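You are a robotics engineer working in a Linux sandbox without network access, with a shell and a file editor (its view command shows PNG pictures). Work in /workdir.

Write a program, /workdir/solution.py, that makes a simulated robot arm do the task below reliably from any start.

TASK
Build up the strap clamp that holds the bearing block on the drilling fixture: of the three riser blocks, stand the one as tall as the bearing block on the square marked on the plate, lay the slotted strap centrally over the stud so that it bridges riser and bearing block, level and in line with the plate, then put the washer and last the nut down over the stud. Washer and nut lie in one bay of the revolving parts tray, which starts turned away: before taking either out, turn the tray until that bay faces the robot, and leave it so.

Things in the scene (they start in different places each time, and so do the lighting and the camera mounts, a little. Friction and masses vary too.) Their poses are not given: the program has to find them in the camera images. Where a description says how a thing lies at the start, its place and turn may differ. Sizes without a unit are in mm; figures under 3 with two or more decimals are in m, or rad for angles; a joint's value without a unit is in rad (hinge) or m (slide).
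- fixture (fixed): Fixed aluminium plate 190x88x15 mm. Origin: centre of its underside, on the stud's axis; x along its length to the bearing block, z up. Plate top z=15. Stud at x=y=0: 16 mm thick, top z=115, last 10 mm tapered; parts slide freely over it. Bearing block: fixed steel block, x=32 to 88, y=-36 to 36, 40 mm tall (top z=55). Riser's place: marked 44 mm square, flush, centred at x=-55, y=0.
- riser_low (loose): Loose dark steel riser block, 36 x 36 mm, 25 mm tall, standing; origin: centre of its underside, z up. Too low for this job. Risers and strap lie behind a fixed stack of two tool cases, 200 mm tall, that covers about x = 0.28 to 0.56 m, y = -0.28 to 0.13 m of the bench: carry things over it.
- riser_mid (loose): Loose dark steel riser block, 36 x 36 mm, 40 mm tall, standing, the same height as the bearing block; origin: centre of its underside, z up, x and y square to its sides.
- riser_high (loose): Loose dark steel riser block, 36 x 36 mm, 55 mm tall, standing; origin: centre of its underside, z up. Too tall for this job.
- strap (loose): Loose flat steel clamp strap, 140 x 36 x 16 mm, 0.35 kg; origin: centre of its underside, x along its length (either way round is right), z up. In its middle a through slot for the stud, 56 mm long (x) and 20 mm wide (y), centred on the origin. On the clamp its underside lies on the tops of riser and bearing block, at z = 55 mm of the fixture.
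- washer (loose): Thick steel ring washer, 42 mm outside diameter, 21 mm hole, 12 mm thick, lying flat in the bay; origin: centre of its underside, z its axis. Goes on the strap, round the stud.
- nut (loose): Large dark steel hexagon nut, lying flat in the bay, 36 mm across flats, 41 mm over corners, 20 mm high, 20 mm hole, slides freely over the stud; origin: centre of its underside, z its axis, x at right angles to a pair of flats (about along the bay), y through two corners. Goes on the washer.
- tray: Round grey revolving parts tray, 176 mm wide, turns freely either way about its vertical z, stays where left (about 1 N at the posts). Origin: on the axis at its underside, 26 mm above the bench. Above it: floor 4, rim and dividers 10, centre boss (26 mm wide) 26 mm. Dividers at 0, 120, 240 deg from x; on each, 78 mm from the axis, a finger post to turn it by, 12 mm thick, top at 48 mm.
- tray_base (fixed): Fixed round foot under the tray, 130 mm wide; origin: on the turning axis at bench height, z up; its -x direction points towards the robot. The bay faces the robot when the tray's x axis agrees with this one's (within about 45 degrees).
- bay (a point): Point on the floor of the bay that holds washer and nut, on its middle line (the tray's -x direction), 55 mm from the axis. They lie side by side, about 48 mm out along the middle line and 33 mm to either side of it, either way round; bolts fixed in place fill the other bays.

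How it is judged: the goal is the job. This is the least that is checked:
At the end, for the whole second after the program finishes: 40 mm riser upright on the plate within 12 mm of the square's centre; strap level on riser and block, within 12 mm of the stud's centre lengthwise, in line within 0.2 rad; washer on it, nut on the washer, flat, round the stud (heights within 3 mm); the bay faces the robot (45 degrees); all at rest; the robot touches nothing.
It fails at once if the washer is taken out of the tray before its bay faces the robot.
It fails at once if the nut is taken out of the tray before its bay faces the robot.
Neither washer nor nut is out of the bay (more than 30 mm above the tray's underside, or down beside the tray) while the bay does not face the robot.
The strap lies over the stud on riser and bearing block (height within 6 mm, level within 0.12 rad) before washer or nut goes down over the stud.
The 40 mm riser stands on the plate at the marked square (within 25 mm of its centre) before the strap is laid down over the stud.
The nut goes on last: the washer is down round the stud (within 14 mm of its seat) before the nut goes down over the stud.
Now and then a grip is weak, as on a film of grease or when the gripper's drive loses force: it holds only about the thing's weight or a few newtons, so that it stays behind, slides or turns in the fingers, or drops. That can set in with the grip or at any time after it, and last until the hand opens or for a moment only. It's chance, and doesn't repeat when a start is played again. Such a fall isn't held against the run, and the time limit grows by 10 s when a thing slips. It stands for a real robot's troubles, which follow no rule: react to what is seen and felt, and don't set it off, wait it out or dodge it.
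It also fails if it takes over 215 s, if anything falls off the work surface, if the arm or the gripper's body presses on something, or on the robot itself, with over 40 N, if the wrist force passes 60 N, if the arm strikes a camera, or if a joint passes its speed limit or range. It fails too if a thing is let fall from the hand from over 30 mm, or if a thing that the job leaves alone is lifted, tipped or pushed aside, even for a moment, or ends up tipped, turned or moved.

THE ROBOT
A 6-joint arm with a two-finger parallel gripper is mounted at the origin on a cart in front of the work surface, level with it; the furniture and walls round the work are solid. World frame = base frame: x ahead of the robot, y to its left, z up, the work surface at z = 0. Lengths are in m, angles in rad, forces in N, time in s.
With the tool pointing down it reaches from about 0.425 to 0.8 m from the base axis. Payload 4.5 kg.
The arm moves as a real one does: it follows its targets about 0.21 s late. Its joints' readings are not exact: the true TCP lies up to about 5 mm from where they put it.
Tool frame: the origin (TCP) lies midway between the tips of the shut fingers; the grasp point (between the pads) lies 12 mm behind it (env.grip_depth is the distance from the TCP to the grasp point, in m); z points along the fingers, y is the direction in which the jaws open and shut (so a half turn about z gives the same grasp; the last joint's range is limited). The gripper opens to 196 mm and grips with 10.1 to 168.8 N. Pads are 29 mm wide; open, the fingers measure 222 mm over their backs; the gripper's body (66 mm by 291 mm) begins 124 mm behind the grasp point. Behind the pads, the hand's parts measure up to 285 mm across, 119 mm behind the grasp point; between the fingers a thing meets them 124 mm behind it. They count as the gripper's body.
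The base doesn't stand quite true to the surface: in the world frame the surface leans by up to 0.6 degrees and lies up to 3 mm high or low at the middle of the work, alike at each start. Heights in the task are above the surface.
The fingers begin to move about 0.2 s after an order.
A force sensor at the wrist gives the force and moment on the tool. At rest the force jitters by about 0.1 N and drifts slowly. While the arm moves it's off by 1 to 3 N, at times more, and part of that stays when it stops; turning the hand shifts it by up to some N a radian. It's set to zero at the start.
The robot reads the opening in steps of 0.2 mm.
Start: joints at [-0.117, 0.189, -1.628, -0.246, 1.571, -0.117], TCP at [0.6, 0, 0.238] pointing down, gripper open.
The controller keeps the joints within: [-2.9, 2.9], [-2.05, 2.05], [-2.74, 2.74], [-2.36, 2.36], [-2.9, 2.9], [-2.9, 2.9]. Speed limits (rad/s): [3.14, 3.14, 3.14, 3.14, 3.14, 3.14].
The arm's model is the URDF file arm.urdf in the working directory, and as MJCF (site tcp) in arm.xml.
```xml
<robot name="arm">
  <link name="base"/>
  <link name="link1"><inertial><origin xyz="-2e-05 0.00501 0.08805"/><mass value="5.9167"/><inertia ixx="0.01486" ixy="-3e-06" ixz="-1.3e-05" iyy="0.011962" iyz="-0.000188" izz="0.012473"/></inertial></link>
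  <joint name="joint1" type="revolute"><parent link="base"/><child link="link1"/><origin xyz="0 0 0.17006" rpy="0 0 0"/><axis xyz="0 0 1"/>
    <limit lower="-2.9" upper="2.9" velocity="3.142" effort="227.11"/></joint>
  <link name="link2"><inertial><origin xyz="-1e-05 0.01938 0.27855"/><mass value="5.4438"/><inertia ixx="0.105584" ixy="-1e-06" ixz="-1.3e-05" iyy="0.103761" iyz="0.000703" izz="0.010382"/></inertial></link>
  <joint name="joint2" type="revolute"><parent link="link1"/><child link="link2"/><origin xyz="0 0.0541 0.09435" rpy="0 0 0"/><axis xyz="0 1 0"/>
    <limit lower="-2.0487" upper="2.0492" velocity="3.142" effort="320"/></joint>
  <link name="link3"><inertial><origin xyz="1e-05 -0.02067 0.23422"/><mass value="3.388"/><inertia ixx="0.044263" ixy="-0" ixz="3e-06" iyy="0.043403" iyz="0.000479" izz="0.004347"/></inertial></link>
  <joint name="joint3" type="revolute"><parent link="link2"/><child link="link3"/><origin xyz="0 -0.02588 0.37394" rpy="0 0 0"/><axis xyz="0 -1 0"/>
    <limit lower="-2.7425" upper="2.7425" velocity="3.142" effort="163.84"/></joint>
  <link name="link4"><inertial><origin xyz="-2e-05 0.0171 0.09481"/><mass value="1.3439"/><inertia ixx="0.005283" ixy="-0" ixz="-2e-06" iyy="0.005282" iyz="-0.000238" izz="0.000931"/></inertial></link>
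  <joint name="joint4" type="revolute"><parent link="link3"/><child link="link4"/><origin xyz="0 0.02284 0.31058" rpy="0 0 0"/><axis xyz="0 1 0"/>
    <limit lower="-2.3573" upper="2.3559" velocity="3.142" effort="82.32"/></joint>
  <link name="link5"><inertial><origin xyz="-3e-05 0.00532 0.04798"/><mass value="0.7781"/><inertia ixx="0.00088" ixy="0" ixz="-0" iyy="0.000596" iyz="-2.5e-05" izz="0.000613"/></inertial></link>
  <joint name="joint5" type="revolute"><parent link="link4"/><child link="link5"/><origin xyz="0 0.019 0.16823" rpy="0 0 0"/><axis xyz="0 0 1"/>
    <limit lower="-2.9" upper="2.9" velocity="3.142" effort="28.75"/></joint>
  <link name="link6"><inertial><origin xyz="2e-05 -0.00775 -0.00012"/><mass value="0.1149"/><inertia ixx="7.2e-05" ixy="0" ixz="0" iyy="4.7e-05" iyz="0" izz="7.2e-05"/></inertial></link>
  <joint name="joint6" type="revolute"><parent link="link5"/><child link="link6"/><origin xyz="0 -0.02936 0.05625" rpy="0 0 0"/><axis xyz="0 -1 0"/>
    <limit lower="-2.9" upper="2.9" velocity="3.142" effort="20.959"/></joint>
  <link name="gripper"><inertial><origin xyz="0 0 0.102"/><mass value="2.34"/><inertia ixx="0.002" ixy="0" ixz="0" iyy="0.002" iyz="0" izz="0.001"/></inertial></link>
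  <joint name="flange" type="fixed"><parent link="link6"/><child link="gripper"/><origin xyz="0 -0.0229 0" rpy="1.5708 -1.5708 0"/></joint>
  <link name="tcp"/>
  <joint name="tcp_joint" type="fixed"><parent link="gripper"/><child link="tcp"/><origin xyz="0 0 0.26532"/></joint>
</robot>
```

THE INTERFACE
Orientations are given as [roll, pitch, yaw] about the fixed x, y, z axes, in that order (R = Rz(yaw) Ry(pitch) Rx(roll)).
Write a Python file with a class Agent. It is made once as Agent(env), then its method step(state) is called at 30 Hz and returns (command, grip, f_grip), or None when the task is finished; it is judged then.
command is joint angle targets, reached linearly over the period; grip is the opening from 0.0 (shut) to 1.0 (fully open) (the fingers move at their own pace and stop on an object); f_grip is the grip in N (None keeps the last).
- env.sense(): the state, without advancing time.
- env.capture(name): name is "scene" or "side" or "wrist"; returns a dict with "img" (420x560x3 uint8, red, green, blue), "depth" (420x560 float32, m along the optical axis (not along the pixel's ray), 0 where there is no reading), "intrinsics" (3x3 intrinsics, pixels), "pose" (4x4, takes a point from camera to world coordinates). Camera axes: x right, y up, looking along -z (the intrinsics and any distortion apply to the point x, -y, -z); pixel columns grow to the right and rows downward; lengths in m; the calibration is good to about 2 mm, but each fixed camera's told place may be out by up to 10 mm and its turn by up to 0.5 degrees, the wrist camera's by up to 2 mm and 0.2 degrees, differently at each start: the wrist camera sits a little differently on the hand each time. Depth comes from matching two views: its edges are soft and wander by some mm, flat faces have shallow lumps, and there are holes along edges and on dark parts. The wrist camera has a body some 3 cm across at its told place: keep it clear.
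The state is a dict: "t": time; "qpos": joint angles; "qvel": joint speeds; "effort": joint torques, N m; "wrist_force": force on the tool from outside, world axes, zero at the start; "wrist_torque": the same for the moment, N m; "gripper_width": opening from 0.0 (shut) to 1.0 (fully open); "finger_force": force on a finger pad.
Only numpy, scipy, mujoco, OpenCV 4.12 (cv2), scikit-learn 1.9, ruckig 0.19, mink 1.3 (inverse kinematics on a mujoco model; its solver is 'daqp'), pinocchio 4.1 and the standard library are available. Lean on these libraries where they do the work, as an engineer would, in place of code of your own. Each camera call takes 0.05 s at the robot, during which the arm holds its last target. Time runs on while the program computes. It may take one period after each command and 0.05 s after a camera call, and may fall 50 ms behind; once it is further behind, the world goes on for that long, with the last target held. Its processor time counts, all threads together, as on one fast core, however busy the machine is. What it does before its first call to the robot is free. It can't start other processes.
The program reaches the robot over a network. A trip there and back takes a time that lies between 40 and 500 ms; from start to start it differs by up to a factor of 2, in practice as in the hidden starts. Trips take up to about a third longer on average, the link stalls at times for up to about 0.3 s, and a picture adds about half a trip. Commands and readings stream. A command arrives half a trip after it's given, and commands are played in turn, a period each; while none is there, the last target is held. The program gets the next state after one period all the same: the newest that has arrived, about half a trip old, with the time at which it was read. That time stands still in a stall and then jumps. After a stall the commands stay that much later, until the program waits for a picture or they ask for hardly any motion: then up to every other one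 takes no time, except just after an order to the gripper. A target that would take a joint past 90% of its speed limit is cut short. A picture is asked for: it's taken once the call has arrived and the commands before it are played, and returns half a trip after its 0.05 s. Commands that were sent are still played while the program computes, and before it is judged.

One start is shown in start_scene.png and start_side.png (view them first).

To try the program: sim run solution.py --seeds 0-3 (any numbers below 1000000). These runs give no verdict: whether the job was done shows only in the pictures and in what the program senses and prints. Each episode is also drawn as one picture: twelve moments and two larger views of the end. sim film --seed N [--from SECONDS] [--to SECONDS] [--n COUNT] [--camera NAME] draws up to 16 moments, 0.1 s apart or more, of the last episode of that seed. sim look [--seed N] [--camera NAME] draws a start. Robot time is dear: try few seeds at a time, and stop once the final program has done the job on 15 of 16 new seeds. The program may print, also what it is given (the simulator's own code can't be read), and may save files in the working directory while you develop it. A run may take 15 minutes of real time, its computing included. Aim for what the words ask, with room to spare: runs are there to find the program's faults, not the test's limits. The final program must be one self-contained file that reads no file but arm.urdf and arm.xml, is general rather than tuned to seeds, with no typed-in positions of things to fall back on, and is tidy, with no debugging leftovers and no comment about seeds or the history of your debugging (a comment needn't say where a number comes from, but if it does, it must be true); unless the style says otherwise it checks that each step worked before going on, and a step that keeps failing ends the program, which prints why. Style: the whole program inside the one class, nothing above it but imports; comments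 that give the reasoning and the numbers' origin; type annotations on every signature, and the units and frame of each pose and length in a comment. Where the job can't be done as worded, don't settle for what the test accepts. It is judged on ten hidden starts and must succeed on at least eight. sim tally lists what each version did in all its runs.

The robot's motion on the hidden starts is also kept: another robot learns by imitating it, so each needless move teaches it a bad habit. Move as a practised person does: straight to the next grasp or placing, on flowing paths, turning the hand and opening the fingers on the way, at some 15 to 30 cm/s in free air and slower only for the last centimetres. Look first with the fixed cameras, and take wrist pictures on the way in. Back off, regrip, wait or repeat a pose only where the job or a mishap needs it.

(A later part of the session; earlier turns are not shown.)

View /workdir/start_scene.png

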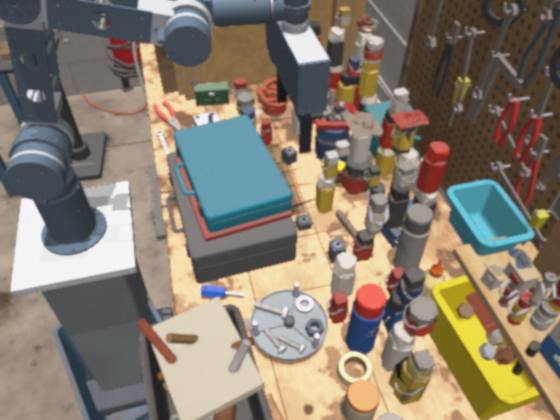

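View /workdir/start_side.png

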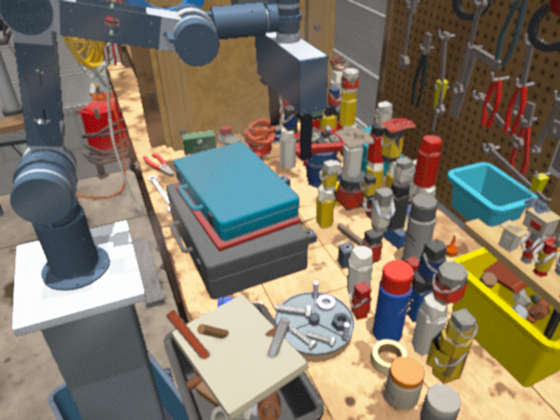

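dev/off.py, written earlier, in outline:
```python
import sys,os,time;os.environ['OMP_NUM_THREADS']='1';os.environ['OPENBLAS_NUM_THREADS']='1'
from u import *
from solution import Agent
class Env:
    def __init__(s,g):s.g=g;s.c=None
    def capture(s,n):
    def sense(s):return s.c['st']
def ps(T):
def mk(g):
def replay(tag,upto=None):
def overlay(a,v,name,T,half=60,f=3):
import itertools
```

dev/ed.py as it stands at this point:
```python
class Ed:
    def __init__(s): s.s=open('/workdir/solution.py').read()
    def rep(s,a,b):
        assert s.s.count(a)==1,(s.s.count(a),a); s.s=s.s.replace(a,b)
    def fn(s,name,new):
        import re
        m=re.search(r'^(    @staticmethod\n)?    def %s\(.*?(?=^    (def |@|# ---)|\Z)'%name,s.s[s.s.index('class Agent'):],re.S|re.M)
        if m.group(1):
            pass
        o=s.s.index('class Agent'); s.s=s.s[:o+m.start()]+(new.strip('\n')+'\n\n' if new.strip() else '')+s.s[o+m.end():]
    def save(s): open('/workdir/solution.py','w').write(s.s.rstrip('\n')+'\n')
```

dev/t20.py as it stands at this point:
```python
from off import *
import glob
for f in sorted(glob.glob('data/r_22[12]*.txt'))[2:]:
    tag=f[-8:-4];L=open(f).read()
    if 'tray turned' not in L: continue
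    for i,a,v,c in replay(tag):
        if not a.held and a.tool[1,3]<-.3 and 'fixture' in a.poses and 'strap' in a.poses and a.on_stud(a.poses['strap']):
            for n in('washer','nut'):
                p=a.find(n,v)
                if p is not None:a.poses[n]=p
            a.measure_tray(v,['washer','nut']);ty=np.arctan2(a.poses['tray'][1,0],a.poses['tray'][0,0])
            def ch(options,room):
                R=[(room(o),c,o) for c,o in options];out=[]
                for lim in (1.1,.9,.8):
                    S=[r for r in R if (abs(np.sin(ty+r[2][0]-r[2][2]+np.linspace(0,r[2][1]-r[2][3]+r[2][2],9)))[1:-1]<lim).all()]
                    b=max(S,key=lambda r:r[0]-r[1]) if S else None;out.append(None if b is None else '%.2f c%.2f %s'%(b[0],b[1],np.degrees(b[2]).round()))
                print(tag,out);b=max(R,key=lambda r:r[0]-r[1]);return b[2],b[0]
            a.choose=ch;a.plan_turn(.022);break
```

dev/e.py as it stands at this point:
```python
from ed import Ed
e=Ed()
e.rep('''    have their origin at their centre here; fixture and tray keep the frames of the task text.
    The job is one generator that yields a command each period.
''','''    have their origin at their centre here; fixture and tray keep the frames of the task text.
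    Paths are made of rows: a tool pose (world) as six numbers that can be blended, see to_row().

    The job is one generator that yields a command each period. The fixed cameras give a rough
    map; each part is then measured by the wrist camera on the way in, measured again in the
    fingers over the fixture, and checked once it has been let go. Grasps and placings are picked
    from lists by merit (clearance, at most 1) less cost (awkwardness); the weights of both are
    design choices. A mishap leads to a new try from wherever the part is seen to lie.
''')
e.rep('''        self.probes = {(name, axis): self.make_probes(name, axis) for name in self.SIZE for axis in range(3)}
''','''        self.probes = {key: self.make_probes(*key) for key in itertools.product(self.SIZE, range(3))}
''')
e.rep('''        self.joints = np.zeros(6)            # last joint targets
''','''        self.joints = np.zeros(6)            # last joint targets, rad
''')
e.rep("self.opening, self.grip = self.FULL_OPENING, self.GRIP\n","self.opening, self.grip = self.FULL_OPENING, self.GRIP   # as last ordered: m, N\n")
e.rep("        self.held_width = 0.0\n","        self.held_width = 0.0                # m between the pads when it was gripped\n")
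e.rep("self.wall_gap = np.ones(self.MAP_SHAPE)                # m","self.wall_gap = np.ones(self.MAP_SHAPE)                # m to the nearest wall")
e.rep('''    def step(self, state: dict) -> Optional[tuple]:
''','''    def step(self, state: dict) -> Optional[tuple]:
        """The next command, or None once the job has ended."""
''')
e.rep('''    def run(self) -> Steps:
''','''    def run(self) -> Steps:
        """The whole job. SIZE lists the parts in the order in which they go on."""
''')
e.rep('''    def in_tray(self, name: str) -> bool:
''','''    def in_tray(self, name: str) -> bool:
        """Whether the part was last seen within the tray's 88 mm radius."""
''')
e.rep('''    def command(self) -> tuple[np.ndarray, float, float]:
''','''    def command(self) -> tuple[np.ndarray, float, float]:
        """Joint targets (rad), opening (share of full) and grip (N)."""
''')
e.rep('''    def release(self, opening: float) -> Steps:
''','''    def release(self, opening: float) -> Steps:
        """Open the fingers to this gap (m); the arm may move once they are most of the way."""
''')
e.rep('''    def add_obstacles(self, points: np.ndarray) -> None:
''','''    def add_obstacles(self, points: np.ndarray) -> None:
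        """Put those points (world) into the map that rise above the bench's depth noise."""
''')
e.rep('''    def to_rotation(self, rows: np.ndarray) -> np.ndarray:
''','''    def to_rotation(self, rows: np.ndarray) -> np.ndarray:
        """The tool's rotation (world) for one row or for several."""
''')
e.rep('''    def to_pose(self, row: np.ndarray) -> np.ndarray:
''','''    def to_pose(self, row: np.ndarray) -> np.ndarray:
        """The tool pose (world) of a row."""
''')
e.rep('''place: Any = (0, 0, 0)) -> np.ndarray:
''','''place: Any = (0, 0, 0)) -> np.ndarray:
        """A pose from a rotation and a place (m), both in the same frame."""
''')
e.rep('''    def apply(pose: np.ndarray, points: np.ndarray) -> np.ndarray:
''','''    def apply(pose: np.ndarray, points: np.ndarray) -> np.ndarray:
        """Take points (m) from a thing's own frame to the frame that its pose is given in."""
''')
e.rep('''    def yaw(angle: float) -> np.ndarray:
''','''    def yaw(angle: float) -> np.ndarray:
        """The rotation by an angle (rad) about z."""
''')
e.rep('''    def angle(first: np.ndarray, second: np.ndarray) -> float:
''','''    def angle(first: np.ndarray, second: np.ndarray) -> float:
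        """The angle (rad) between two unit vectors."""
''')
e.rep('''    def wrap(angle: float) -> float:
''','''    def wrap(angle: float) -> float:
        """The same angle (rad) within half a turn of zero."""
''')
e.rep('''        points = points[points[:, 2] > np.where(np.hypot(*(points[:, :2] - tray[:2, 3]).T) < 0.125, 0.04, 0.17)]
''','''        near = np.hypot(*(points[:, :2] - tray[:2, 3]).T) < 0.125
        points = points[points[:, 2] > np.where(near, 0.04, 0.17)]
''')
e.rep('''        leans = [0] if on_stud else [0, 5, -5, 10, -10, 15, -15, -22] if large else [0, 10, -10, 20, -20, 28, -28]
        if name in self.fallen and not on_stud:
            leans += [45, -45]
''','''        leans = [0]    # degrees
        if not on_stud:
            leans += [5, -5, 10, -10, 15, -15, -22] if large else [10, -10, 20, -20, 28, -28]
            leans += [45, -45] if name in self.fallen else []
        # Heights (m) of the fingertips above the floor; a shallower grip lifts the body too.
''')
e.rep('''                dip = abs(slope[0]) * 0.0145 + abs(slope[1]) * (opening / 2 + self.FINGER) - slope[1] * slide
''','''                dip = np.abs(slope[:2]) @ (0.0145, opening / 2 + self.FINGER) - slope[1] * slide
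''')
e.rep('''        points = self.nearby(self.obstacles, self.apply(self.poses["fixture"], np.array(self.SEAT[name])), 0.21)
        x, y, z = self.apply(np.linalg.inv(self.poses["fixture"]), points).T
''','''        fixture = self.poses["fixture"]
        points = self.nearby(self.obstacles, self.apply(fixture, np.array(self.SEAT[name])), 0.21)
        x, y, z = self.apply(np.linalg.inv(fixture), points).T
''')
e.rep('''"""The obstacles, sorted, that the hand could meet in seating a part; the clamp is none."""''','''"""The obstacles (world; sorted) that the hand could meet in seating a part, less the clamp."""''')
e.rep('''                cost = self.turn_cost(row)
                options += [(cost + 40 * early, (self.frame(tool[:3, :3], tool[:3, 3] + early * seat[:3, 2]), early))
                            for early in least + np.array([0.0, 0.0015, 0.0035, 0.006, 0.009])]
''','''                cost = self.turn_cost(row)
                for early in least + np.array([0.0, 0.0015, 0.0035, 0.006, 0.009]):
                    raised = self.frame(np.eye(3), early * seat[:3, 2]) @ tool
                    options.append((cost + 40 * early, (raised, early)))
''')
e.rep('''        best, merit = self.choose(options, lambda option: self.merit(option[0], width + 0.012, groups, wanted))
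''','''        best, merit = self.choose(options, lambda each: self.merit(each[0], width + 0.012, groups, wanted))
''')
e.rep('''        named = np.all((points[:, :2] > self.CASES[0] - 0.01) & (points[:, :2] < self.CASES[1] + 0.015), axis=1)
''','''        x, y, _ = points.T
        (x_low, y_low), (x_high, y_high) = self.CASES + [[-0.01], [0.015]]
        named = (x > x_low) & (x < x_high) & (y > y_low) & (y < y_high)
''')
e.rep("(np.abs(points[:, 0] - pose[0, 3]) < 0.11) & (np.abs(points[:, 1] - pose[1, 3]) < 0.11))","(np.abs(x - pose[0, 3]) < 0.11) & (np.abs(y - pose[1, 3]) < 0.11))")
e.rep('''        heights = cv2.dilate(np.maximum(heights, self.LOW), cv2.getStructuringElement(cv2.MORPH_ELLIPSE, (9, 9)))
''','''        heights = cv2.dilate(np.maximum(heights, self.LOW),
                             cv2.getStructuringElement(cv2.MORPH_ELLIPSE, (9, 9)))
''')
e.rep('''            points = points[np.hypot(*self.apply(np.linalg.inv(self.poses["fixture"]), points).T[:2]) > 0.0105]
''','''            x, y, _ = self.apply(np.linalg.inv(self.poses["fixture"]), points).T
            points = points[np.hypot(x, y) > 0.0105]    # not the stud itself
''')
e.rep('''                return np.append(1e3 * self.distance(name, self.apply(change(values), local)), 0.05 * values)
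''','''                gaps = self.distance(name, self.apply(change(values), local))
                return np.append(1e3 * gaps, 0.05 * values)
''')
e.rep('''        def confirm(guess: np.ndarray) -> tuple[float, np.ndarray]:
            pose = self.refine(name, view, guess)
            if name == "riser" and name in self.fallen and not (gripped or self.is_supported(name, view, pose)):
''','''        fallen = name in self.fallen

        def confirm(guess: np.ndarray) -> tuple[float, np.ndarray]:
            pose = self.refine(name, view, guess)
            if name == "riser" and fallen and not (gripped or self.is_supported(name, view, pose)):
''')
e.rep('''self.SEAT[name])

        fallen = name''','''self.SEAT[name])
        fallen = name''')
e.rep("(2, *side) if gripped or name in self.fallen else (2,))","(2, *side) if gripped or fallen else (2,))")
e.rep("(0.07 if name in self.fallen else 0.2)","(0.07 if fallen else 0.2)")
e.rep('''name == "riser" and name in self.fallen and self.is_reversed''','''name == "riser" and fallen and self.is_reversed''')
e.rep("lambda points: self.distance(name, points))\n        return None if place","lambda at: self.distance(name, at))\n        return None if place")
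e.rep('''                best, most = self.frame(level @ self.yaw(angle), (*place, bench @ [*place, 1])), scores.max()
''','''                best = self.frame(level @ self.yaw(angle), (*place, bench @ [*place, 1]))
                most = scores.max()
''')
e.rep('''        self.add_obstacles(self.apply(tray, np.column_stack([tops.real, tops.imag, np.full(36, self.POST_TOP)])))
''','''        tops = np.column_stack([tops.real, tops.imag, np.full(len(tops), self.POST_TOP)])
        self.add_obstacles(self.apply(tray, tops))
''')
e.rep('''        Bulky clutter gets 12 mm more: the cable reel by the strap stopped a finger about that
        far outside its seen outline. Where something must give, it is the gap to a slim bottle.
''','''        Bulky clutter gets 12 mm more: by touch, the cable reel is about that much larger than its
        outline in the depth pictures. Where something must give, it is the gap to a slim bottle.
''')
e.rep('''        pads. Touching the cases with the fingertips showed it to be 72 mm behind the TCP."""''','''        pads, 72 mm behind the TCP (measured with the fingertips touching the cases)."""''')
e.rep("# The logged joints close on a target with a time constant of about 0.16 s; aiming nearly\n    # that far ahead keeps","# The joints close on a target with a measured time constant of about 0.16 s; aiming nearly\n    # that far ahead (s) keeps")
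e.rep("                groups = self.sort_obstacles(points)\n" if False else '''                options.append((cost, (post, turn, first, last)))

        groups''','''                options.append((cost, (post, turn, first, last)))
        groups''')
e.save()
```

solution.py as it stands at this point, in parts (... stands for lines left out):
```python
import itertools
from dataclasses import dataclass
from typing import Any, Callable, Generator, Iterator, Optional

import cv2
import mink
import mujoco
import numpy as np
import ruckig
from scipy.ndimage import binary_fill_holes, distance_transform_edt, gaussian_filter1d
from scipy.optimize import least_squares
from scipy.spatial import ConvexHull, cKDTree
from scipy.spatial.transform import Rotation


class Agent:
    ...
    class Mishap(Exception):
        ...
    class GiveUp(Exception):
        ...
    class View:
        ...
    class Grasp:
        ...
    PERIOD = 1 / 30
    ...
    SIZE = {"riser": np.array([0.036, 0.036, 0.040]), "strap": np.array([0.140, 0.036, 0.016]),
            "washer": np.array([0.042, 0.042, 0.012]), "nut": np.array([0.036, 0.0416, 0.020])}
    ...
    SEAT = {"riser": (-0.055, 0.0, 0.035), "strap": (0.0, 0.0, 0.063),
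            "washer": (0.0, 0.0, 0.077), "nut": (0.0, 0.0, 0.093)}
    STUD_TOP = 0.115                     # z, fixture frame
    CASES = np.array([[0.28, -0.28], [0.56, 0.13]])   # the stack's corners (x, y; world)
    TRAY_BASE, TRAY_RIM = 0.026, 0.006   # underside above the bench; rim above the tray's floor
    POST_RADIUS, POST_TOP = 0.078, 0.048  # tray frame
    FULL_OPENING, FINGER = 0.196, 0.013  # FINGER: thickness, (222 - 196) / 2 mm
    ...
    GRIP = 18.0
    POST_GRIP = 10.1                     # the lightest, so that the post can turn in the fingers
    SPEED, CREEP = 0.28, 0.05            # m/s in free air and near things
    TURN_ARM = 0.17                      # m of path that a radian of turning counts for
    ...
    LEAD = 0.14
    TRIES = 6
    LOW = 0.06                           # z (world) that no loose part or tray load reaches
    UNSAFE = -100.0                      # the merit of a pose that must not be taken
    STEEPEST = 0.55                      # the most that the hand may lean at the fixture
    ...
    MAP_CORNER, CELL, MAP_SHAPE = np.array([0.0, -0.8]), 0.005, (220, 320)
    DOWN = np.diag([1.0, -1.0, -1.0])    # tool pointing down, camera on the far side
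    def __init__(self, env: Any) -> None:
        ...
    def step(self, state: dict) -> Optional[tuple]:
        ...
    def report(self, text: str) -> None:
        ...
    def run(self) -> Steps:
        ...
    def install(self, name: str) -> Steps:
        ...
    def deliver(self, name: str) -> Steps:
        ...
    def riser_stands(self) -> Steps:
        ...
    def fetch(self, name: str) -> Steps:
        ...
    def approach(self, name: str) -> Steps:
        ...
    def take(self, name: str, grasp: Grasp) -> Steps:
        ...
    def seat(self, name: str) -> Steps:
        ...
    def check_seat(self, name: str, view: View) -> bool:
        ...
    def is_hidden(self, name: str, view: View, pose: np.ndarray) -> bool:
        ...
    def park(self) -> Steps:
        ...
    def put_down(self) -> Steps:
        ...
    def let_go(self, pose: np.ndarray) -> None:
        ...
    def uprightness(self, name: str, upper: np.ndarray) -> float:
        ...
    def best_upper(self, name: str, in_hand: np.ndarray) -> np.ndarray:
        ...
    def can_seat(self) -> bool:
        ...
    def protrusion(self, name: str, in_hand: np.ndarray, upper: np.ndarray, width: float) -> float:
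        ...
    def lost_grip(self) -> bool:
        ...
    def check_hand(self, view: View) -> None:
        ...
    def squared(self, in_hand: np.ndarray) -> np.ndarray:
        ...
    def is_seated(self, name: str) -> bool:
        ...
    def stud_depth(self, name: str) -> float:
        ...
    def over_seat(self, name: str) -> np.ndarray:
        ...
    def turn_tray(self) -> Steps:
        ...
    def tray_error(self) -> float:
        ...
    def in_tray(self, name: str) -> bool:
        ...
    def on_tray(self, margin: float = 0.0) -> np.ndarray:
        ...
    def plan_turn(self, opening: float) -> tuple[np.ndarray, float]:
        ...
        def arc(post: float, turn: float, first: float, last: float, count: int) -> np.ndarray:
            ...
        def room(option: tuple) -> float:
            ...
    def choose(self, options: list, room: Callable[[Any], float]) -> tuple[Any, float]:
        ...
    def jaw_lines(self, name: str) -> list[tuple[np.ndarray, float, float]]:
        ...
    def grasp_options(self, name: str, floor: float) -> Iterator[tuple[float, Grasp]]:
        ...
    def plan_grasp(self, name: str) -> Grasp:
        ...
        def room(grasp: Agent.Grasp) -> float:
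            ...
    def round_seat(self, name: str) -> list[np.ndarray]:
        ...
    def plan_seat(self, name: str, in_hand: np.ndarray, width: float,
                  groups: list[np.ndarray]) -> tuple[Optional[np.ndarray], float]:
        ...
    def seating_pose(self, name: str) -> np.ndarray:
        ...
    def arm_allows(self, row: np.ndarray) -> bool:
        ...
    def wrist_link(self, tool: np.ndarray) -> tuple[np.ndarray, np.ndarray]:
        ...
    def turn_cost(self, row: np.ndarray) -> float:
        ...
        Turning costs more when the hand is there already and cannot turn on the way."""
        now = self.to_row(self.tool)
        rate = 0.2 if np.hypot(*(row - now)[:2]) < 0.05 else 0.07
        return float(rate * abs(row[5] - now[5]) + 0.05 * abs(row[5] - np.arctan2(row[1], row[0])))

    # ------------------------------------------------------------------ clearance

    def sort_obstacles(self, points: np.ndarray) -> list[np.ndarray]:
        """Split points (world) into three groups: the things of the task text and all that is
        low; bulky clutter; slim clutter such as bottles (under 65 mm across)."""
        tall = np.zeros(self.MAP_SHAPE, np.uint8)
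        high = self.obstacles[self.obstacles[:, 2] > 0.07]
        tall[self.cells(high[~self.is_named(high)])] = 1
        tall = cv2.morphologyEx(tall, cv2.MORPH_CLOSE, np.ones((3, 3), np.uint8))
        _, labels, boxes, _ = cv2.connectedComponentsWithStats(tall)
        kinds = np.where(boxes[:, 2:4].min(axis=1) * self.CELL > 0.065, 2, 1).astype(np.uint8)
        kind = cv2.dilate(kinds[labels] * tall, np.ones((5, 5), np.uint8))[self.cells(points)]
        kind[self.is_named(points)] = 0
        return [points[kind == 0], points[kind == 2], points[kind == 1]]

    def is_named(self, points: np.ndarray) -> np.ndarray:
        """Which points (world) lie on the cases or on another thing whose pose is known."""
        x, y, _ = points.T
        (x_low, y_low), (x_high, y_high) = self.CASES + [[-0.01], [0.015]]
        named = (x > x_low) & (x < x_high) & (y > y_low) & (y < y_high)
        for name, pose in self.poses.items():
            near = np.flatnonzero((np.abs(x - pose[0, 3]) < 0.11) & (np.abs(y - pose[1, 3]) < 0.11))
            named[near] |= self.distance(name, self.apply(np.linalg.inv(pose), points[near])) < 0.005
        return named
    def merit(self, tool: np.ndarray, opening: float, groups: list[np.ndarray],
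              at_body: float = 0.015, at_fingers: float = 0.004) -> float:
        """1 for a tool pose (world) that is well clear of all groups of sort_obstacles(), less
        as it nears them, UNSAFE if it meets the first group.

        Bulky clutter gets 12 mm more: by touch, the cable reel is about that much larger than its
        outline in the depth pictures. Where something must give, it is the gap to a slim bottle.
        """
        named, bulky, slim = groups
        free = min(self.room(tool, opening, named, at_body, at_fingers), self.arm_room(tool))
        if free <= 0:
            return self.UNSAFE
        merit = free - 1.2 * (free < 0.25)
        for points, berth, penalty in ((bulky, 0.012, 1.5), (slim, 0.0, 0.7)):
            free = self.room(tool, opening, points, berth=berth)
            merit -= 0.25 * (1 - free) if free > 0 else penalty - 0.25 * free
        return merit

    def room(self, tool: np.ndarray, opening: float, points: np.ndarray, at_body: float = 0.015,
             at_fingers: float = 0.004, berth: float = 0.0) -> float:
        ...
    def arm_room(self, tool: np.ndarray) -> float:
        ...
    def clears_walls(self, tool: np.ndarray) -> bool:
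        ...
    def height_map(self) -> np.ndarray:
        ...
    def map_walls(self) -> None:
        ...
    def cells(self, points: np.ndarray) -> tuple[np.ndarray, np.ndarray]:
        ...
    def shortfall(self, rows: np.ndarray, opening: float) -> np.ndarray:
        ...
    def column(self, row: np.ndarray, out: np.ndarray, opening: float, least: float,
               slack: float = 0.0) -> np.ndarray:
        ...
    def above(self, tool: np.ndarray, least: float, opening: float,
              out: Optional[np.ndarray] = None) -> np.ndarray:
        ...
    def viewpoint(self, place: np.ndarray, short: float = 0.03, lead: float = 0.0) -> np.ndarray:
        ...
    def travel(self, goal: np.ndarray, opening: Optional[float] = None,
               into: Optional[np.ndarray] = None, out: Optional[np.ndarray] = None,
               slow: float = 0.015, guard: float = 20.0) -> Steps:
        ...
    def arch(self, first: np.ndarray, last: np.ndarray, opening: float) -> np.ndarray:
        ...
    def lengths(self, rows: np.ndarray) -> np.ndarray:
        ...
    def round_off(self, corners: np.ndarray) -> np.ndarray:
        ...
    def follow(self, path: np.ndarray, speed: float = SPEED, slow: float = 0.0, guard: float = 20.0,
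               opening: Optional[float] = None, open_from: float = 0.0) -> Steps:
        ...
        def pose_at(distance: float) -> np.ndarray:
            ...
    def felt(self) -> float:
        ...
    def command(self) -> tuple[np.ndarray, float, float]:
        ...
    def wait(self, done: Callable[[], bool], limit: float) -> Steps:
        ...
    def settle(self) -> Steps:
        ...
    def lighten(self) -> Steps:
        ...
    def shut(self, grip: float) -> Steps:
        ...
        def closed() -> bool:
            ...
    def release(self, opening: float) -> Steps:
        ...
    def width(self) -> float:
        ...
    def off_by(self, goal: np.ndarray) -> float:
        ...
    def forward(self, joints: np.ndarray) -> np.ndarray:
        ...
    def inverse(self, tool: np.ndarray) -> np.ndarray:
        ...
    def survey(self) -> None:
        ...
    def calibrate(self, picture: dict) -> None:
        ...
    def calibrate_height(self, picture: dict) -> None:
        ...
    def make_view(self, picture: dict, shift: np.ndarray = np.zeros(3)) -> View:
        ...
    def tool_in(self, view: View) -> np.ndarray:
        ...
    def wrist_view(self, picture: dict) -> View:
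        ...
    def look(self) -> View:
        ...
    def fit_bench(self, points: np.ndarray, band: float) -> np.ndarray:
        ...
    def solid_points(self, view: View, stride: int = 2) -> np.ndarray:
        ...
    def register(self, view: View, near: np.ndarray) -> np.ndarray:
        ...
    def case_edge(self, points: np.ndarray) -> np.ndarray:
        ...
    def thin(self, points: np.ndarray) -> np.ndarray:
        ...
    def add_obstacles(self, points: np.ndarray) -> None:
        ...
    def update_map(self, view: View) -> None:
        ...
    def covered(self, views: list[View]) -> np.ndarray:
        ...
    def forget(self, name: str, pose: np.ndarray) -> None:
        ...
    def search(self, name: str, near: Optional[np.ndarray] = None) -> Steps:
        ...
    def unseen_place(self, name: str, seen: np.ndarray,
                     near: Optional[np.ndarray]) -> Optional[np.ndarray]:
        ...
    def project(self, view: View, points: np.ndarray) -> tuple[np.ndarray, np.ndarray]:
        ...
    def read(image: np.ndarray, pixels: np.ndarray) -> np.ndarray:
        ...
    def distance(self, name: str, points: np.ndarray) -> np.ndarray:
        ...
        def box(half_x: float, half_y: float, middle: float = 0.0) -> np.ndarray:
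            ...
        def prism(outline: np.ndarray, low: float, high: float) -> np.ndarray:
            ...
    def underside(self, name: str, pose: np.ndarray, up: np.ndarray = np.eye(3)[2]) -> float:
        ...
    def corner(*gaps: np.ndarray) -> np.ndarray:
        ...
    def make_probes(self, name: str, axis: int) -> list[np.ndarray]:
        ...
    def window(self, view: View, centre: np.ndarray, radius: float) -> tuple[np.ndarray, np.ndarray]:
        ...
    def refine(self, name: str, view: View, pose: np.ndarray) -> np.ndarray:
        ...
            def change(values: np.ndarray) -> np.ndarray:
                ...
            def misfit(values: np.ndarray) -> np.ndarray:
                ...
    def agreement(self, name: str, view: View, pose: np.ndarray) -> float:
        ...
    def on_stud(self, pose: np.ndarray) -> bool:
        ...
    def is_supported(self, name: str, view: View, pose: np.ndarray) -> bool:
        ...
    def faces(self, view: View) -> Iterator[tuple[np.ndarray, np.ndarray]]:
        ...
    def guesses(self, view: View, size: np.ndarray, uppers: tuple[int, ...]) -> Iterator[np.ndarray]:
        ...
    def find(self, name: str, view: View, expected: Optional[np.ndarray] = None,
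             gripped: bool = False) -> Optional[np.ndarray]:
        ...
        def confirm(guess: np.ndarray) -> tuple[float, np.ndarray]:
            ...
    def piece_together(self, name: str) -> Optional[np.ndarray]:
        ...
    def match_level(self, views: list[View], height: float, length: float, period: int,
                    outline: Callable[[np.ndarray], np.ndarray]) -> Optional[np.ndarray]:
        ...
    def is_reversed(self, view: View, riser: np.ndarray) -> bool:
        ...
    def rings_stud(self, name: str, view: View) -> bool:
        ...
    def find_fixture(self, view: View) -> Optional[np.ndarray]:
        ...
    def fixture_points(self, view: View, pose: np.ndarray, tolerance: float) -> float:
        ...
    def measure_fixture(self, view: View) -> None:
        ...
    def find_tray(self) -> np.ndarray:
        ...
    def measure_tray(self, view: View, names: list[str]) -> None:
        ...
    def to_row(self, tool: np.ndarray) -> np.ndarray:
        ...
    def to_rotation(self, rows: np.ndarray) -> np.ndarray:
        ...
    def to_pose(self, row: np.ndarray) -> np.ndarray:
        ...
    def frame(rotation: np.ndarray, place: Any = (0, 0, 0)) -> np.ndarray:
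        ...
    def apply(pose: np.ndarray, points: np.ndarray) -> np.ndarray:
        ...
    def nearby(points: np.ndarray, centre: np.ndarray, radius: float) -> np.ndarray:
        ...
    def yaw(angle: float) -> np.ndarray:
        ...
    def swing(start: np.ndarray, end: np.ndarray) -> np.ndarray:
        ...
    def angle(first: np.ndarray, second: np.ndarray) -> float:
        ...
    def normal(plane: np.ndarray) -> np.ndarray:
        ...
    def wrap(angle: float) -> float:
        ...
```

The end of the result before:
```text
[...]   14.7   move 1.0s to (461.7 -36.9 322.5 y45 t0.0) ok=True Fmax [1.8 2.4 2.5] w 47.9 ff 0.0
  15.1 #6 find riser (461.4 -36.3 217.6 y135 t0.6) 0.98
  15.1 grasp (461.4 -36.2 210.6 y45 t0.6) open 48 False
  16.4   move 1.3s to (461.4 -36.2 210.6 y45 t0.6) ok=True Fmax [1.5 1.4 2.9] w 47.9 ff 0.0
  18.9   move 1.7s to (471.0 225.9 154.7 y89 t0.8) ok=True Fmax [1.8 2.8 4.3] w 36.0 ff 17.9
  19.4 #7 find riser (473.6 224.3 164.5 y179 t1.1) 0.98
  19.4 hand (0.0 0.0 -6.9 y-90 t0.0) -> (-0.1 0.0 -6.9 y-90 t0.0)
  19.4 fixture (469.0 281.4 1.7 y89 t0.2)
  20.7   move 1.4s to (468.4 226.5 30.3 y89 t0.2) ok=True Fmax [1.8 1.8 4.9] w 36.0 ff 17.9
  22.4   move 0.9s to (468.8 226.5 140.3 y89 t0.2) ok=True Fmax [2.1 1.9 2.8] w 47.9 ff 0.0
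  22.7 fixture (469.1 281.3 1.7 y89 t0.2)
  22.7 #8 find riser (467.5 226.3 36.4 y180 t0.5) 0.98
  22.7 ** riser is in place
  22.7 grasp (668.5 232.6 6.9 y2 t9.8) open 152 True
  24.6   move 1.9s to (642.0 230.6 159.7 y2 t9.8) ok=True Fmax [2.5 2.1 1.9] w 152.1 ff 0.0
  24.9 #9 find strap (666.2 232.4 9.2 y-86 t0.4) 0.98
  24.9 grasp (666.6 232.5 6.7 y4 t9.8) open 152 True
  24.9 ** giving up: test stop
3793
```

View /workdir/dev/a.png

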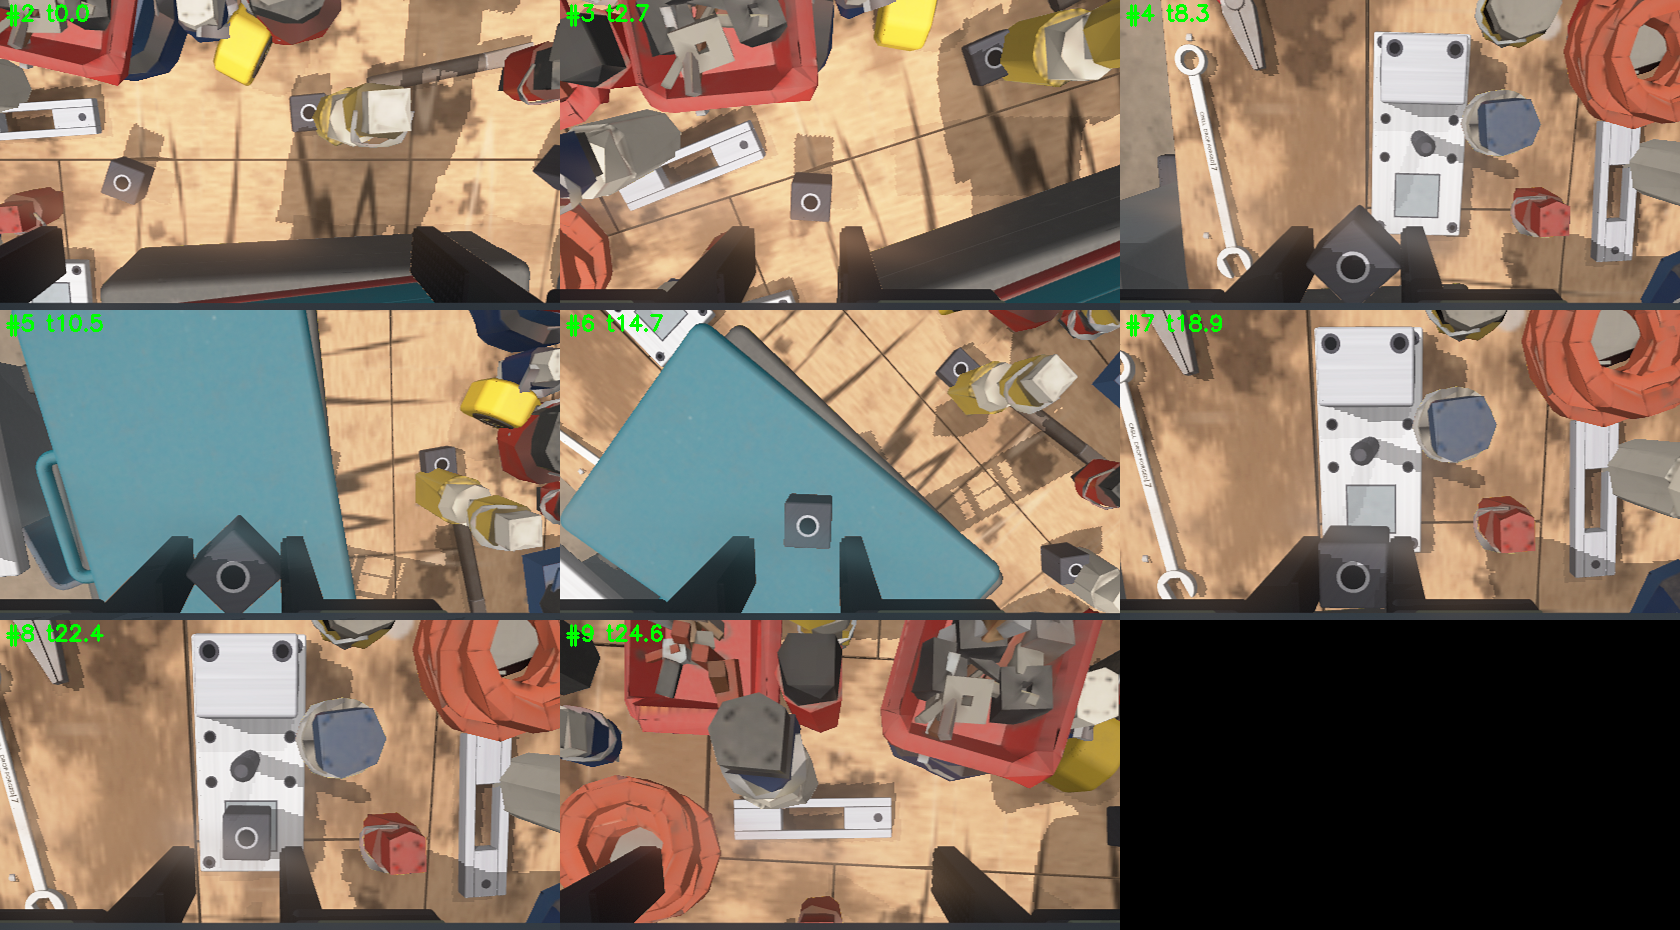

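```bash
cd /workdir/dev; cat > t24.py <<'E'
from off import *
for i,a,v,c in replay('3793'):
    if i==9:
        a.poses['strap']=a.find('strap',v,a.poses['strap']);om=a.merit;G=[]
        def m(t,o,g,*k,**kw):
            if not G:G.append(g)
            return om(t,o,g,*k,**kw)
        a.merit=m;og=a.grasp_options;O=[]
        a.grasp_options=lambda n,f:O.extend(og(n,f)) or O
        g=a.plan_grasp('strap');nm,bk,sl=G[0];R=[]
        for c,x in O:R.append((om(x.tool,x.opening,G[0])-c,c,x))
        R.sort(key=lambda r:-r[0]);show=R[:5]+[r for r in R if r[2].width<.1][:8]
        for s,c,x in show:print('%.2f c%.2f'%(s,c),ps(x.tool),round(x.opening,3),'named %.2f bulky %.2f/%.2f slim %.2f'%(a.room(x.tool,x.opening,nm),a.room(x.tool,x.opening,bk,berth=.012),a.room(x.tool,x.opening,bk),a.room(x.tool,x.opening,sl)))
        im=plan(a,a.poses['strap'][:2,3],[(g.tool,g.opening),(show[5][2].tool,show[5][2].opening)]);ob=a.obstacles;a.obstacles=bk;im2=plan(a,a.poses['strap'][:2,3],[(g.tool,g.opening)]);cv2.imwrite('dev/a.png',np.hstack([im,im2]))
E
python t24.py
```

View /workdir/dev/a.png

```text
-1.10 c0.18 (666.6 232.6 6.5 yaw 4.4 tilt 9.8) 0.152 named 1.00 bulky -1.23/-0.43 slim 0.54
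-1.11 c0.21 (666.1 232.6 9.5 yaw 4.4 tilt 9.8) 0.152 named 1.00 bulky -1.23/-0.43 slim 0.65
-1.12 c0.25 (665.6 232.5 12.5 yaw 4.4 tilt 9.8) 0.152 named 1.00 bulky -1.23/-0.43 slim 0.77
-1.15 c0.34 (658.6 232.0 6.5 yaw 4.4 tilt 9.8) 0.152 named 1.00 bulky -1.23/-0.43 slim 1.00
-1.18 c0.25 (666.6 232.6 6.5 yaw 4.4 tilt 9.8) 0.147 named 1.00 bulky -1.23/-0.43 slim 0.54
-1.75 c0.81 (668.9 197.0 5.0 yaw 94.5 tilt 5.4) 0.048 named 0.99 bulky -1.64/-1.45 slim 0.91
-1.78 c0.84 (669.0 196.7 8.0 yaw 94.5 tilt 5.4) 0.048 named 0.99 bulky -1.64/-1.27 slim 0.95
-1.81 c0.88 (669.0 196.5 11.0 yaw 94.5 tilt 5.4) 0.048 named 0.99 bulky -1.62/-1.14 slim 0.95
-1.82 c0.88 (668.9 197.0 5.0 yaw 94.5 tilt 5.4) 0.043 named 0.99 bulky -1.62/-1.45 slim 0.91
-1.83 c0.92 (669.0 196.7 8.0 yaw 94.5 tilt 5.4) 0.043 named 0.99 bulky -1.55/-1.27 slim 0.95
-1.86 c0.96 (669.0 196.5 11.0 yaw 94.5 tilt 5.4) 0.043 named 0.99 bulky -1.50/-1.09 slim 0.95
-1.88 c0.89 (668.9 197.1 6.3 yaw 94.5 tilt 10.4) 0.048 named 0.99 bulky -1.93/-1.74 slim 1.00
-1.91 c0.92 (669.0 196.6 9.3 yaw 94.5 tilt 10.4) 0.048 named 0.99 bulky -1.91/-1.58 slim 1.00
```

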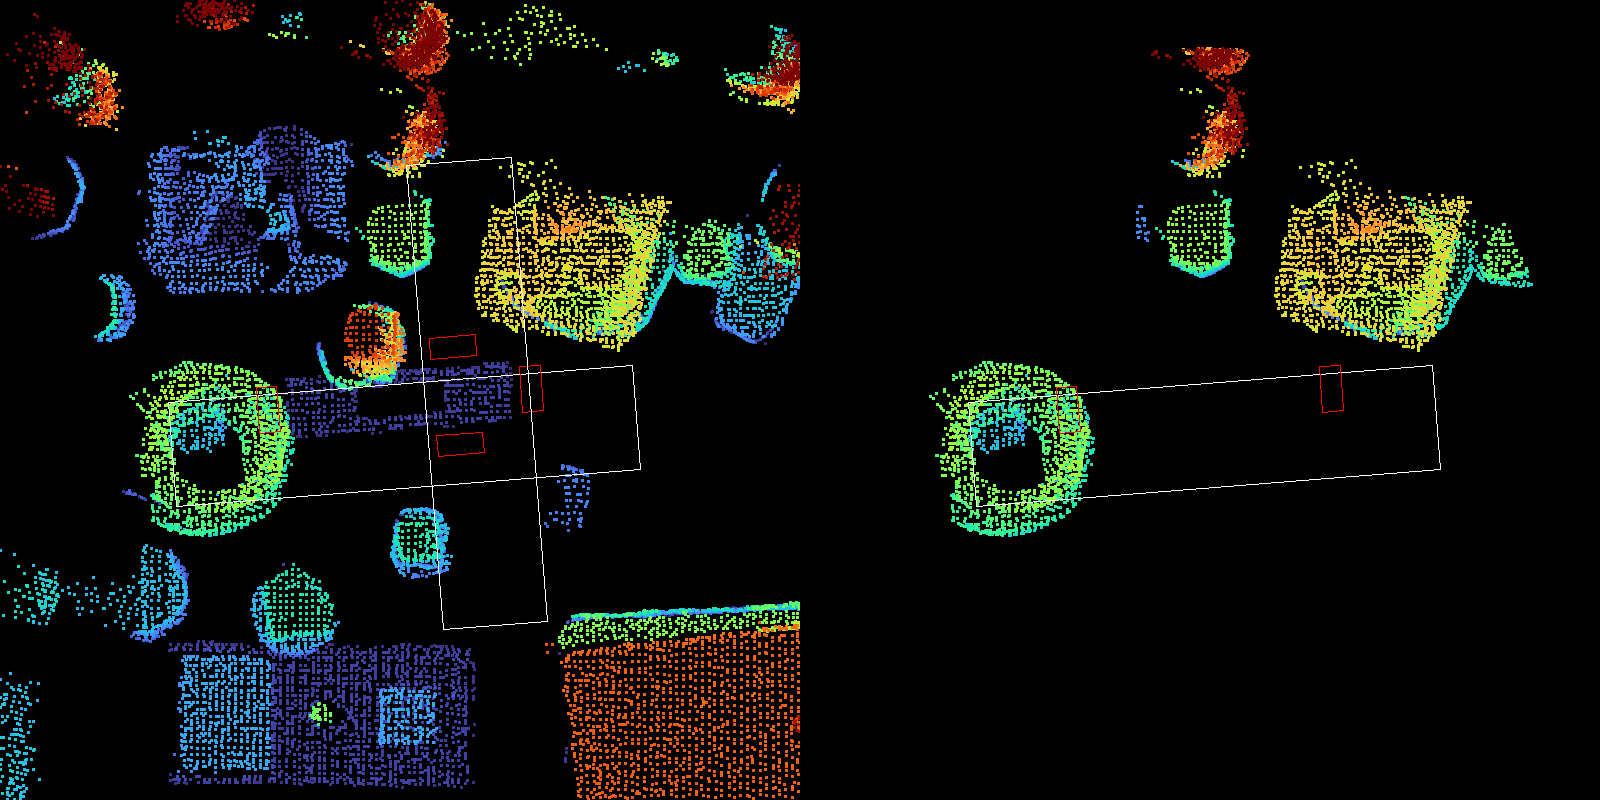

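```bash
cd /workdir/dev; cat > e.py <<'E'
from ed import Ed
e=Ed()
e.rep("import binary_fill_holes, distance_transform_edt, gaussian_filter1d","import binary_fill_holes, distance_transform_edt, gaussian_filter1d, median")
e.fn('sort_obstacles','''
    def sort_obstacles(self, points: np.ndarray) -> list[np.ndarray]:
        """Split points (world) into four groups: the things of the task text and all that is low;
        squat clutter (mostly under 145 mm high); bulky clutter that is higher; and slim clutter
        such as bottles (under 65 mm across)."""
        high = self.obstacles[self.obstacles[:, 2] > 0.07]
        high = high[~self.is_named(high)]
        heights = np.zeros(self.MAP_SHAPE, np.float32)
        np.maximum.at(heights, self.cells(high), high[:, 2])
        heights = cv2.morphologyEx(heights, cv2.MORPH_CLOSE, np.ones((3, 3), np.uint8))
        count, labels, boxes, _ = cv2.connectedComponentsWithStats((heights > 0).astype(np.uint8))
        tops = np.array(median(heights[heights > 0], labels[heights > 0], range(count)))
        kinds = np.where(boxes[:, 2:4].min(axis=1) * self.CELL > 0.065, 2 + (tops < 0.145), 1)
        kind = cv2.dilate((kinds[labels] * (heights > 0)).astype(np.uint8), np.ones((5, 5), np.uint8))
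        kind = kind[self.cells(points)] * ~self.is_named(points)
        return [points[kind == each] for each in (0, 3, 2, 1)]
''')
e.rep('''        Bulky clutter gets 12 mm more: by touch, the cable reel is about that much larger than its
        outline in the depth pictures. Where something must give, it is the gap to a slim bottle.
''','''        Wide clutter gets 12 mm more: by touch, the cable reel is about that much larger than its
        outline in the depth pictures. Where something must give, it is first the gap to a slim
        bottle and last that to a squat thing, on which the hand would come down hard.
''')
e.rep("named, bulky, slim = groups","named, squat, bulky, slim = groups")
e.rep("((bulky, 0.012, 1.5), (slim, 0.0, 0.7))","((squat, 0.012, 5.0), (bulky, 0.012, 1.5), (slim, 0.0, 0.7))")
e.save()
E
python e.py; cat > t25.py <<'E'
from off import *
import glob
ims=[]
for f in sorted(glob.glob('data/r_22*.txt')):
    tag=f[-8:-4];L=open(f).read()
    if tag in('3050',) : continue
    done=False
    try:
      for i,a,v,c in replay(tag):
        if not a.held and 'strap' in a.poses and 'strap' not in a.fallen and a.tool[1,3]>0 and np.linalg.norm(a.tool[:2,3]-a.poses['strap'][:2,3])<.07 and 'fixture' in a.poses and not a.on_stud(a.poses['strap']) and a.tool[2,3]<.3:
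            t=time.time();g=a.plan_grasp('strap');t=time.time()-t;G=a.sort_obstacles(a.obstacles)
            print(tag,ps(a.poses['strap']),ps(g.tool),round(g.opening,3),g.tight,'%.2fs'%t,[round(a.room(g.tool,g.opening,x,berth=b),2) for x,b in zip(G[1:],(.012,.012,0))])
            im=np.zeros((220,320,3),np.uint8)
            for x,col in zip(G,((90,90,90),(0,0,255),(0,255,255),(0,200,0))):im[a.cells(x)]=col
            im=im[50:190,40:280][::-1,::-1].copy();cv2.putText(im,tag,(0,135),0,.4,(255,255,255));ims.append(im);break
        if i>24:break
    except Exception as x:print(tag,repr(x)[:60])
while len(ims)%5:ims.append(ims[0]*0)
cv2.imwrite('dev/a.png',cv2.resize(np.vstack([np.hstack(ims[i:i+5]) for i in range(0,len(ims),5)]),None,fx=1.4,fy=1.4,interpolation=0))
E
python t25.py
```

View /workdir/dev/a.png

```text
2066 (604.0 193.6 6.8 yaw 89.7 tilt 0.3) (603.8 193.6 9.1 yaw -0.4 tilt 4.9) 0.152 False 0.17s [0.9, 1.0, 1.0]
2070 (609.6 230.5 8.2 yaw 92.9 tilt 0.3) (609.6 230.5 3.2 yaw 92.9 tilt 0.3) 0.048 True 0.35s [1.0, 1.0, -2.18]
2109 (688.9 105.7 8.4 yaw 65.3 tilt 0.4) (688.9 105.7 9.4 yaw 65.3 tilt 0.4) 0.048 True 0.47s [1.0, -1.44, 1.0]
2428 (632.2 209.3 8.5 yaw 65.8 tilt 0.4) (639.2 206.1 4.7 yaw -24.2 tilt 5.4) 0.147 True 0.41s [0.38, 1.0, -2.14]
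2431 (554.1 258.6 8.7 yaw -77.0 tilt 0.4) (554.0 258.7 3.7 yaw 13.0 tilt 0.4) 0.152 False 0.07s [1.0, 1.0, 1.0]
2433 (688.9 105.7 8.4 yaw 65.3 tilt 0.4) (688.9 105.7 9.4 yaw 65.3 tilt 0.4) 0.048 True 0.42s [1.0, -1.4, 1.0]
2435 (679.0 134.0 8.7 yaw 111.5 tilt 0.5) (670.4 130.6 13.4 yaw 21.4 tilt 14.9) 0.152 False 0.44s [1.0, 0.03, 1.0]
2611 (679.0 134.0 8.7 yaw 111.5 tilt 0.5) (670.4 130.6 13.4 yaw 21.4 tilt 14.9) 0.152 False 0.41s [1.0, 0.03, 1.0]
2821 (528.0 259.0 7.2 yaw -78.0 tilt 0.3) (527.7 258.9 3.5 yaw 12.0 tilt 5.2) 0.152 False 0.09s [1.0, 1.0, 1.0]
2826 (606.2 160.5 8.2 yaw 71.3 tilt 0.2) (598.5 163.0 7.4 yaw -18.6 tilt 5.1) 0.152 False 0.36s [1.0, 1.0, 0.34]
2827 (655.9 169.0 8.9 yaw 90.2 tilt 0.4) (655.3 169.0 12.4 yaw 0.1 tilt 9.8) 0.152 False 0.19s [0.99, 1.0, 1.0]
2828 (647.1 82.7 8.5 yaw 71.3 tilt 0.4) (646.9 82.8 10.8 yaw -18.7 tilt 4.8) 0.152 False 0.34s [1.0, 0.15, 0.82]
2871 (578.0 266.0 6.3 yaw -75.0 tilt 0.3) (570.3 263.9 7.3 yaw 15.0 tilt 0.3) 0.152 False 0.15s [0.96, 1.0, 1.0]
2881 (616.9 208.4 10.1 yaw 86.7 tilt 0.5) (616.8 208.1 8.8 yaw 86.7 tilt 14.6) 0.048 True 0.39s [1.0, 1.0, -2.12]
2889 (597.1 103.9 9.0 yaw 88.3 tilt 0.4) (597.1 103.9 4.0 yaw -1.7 tilt 0.4) 0.152 False 0.08s [1.0, 1.0, 1.0]
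2897 (681.4 176.5 8.2 yaw 86.9 tilt 0.3) (680.7 176.6 11.8 yaw -3.1 tilt 9.8) 0.152 True 0.43s [0.97, 0.03, -0.55]
3052 (649.2 170.8 9.0 yaw 105.6 tilt 0.4) (648.6 170.6 12.5 yaw 15.6 tilt 10.0) 0.152 False 0.35s [1.0, 0.3, 1.0]
3286 (645.0 92.2 7.8 yaw 77.0 tilt 0.4) (637.1 94.0 10.1 yaw -13.0 tilt 4.7) 0.152 False 0.38s [1.0, 1.0, 0.04]
3311 (581.0 211.3 7.8 yaw -65.5 tilt 0.4) (566.1 244.2 10.2 yaw -65.5 tilt 4.7) 0.048 False 0.34s [0.59, 1.0, 1.0]
3313 (646.6 109.8 7.8 yaw 107.2 tilt 0.3) (646.9 110.0 4.1 yaw 17.2 tilt 5.0) 0.152 False 0.10s [1.0, 0.87, 1.0]
3462 (588.0 223.0 7.6 yaw -69.0 tilt 0.3) (575.0 256.8 10.0 yaw 111.0 tilt 4.7) 0.043 False 0.28s [0.64, 1.0, 0.73]
3464 (652.9 108.0 7.9 yaw 61.8 tilt 0.5) (653.3 107.8 5.4 yaw -28.2 tilt 9.6) 0.152 True 0.38s [1.0, 0.08, -1.29]
3470 (631.9 153.8 8.8 yaw 74.3 tilt 0.4) (631.7 153.8 11.1 yaw -15.7 tilt 4.8) 0.152 False 0.15s [0.98, 1.0, 0.28]
3466 (578.0 231.0 8.5 yaw 84.0 tilt 0.3) (576.3 214.3 13.2 yaw -95.9 tilt 14.8) 0.048 True 0.32s [1.0, 0.38, -2.08]
3793 (668.0 232.6 9.4 yaw -88.0 tilt 0.4) (669.3 197.0 7.9 yaw 92.0 tilt 15.4) 0.048 True 0.46s [0.24, -2.22, 1.0]
```

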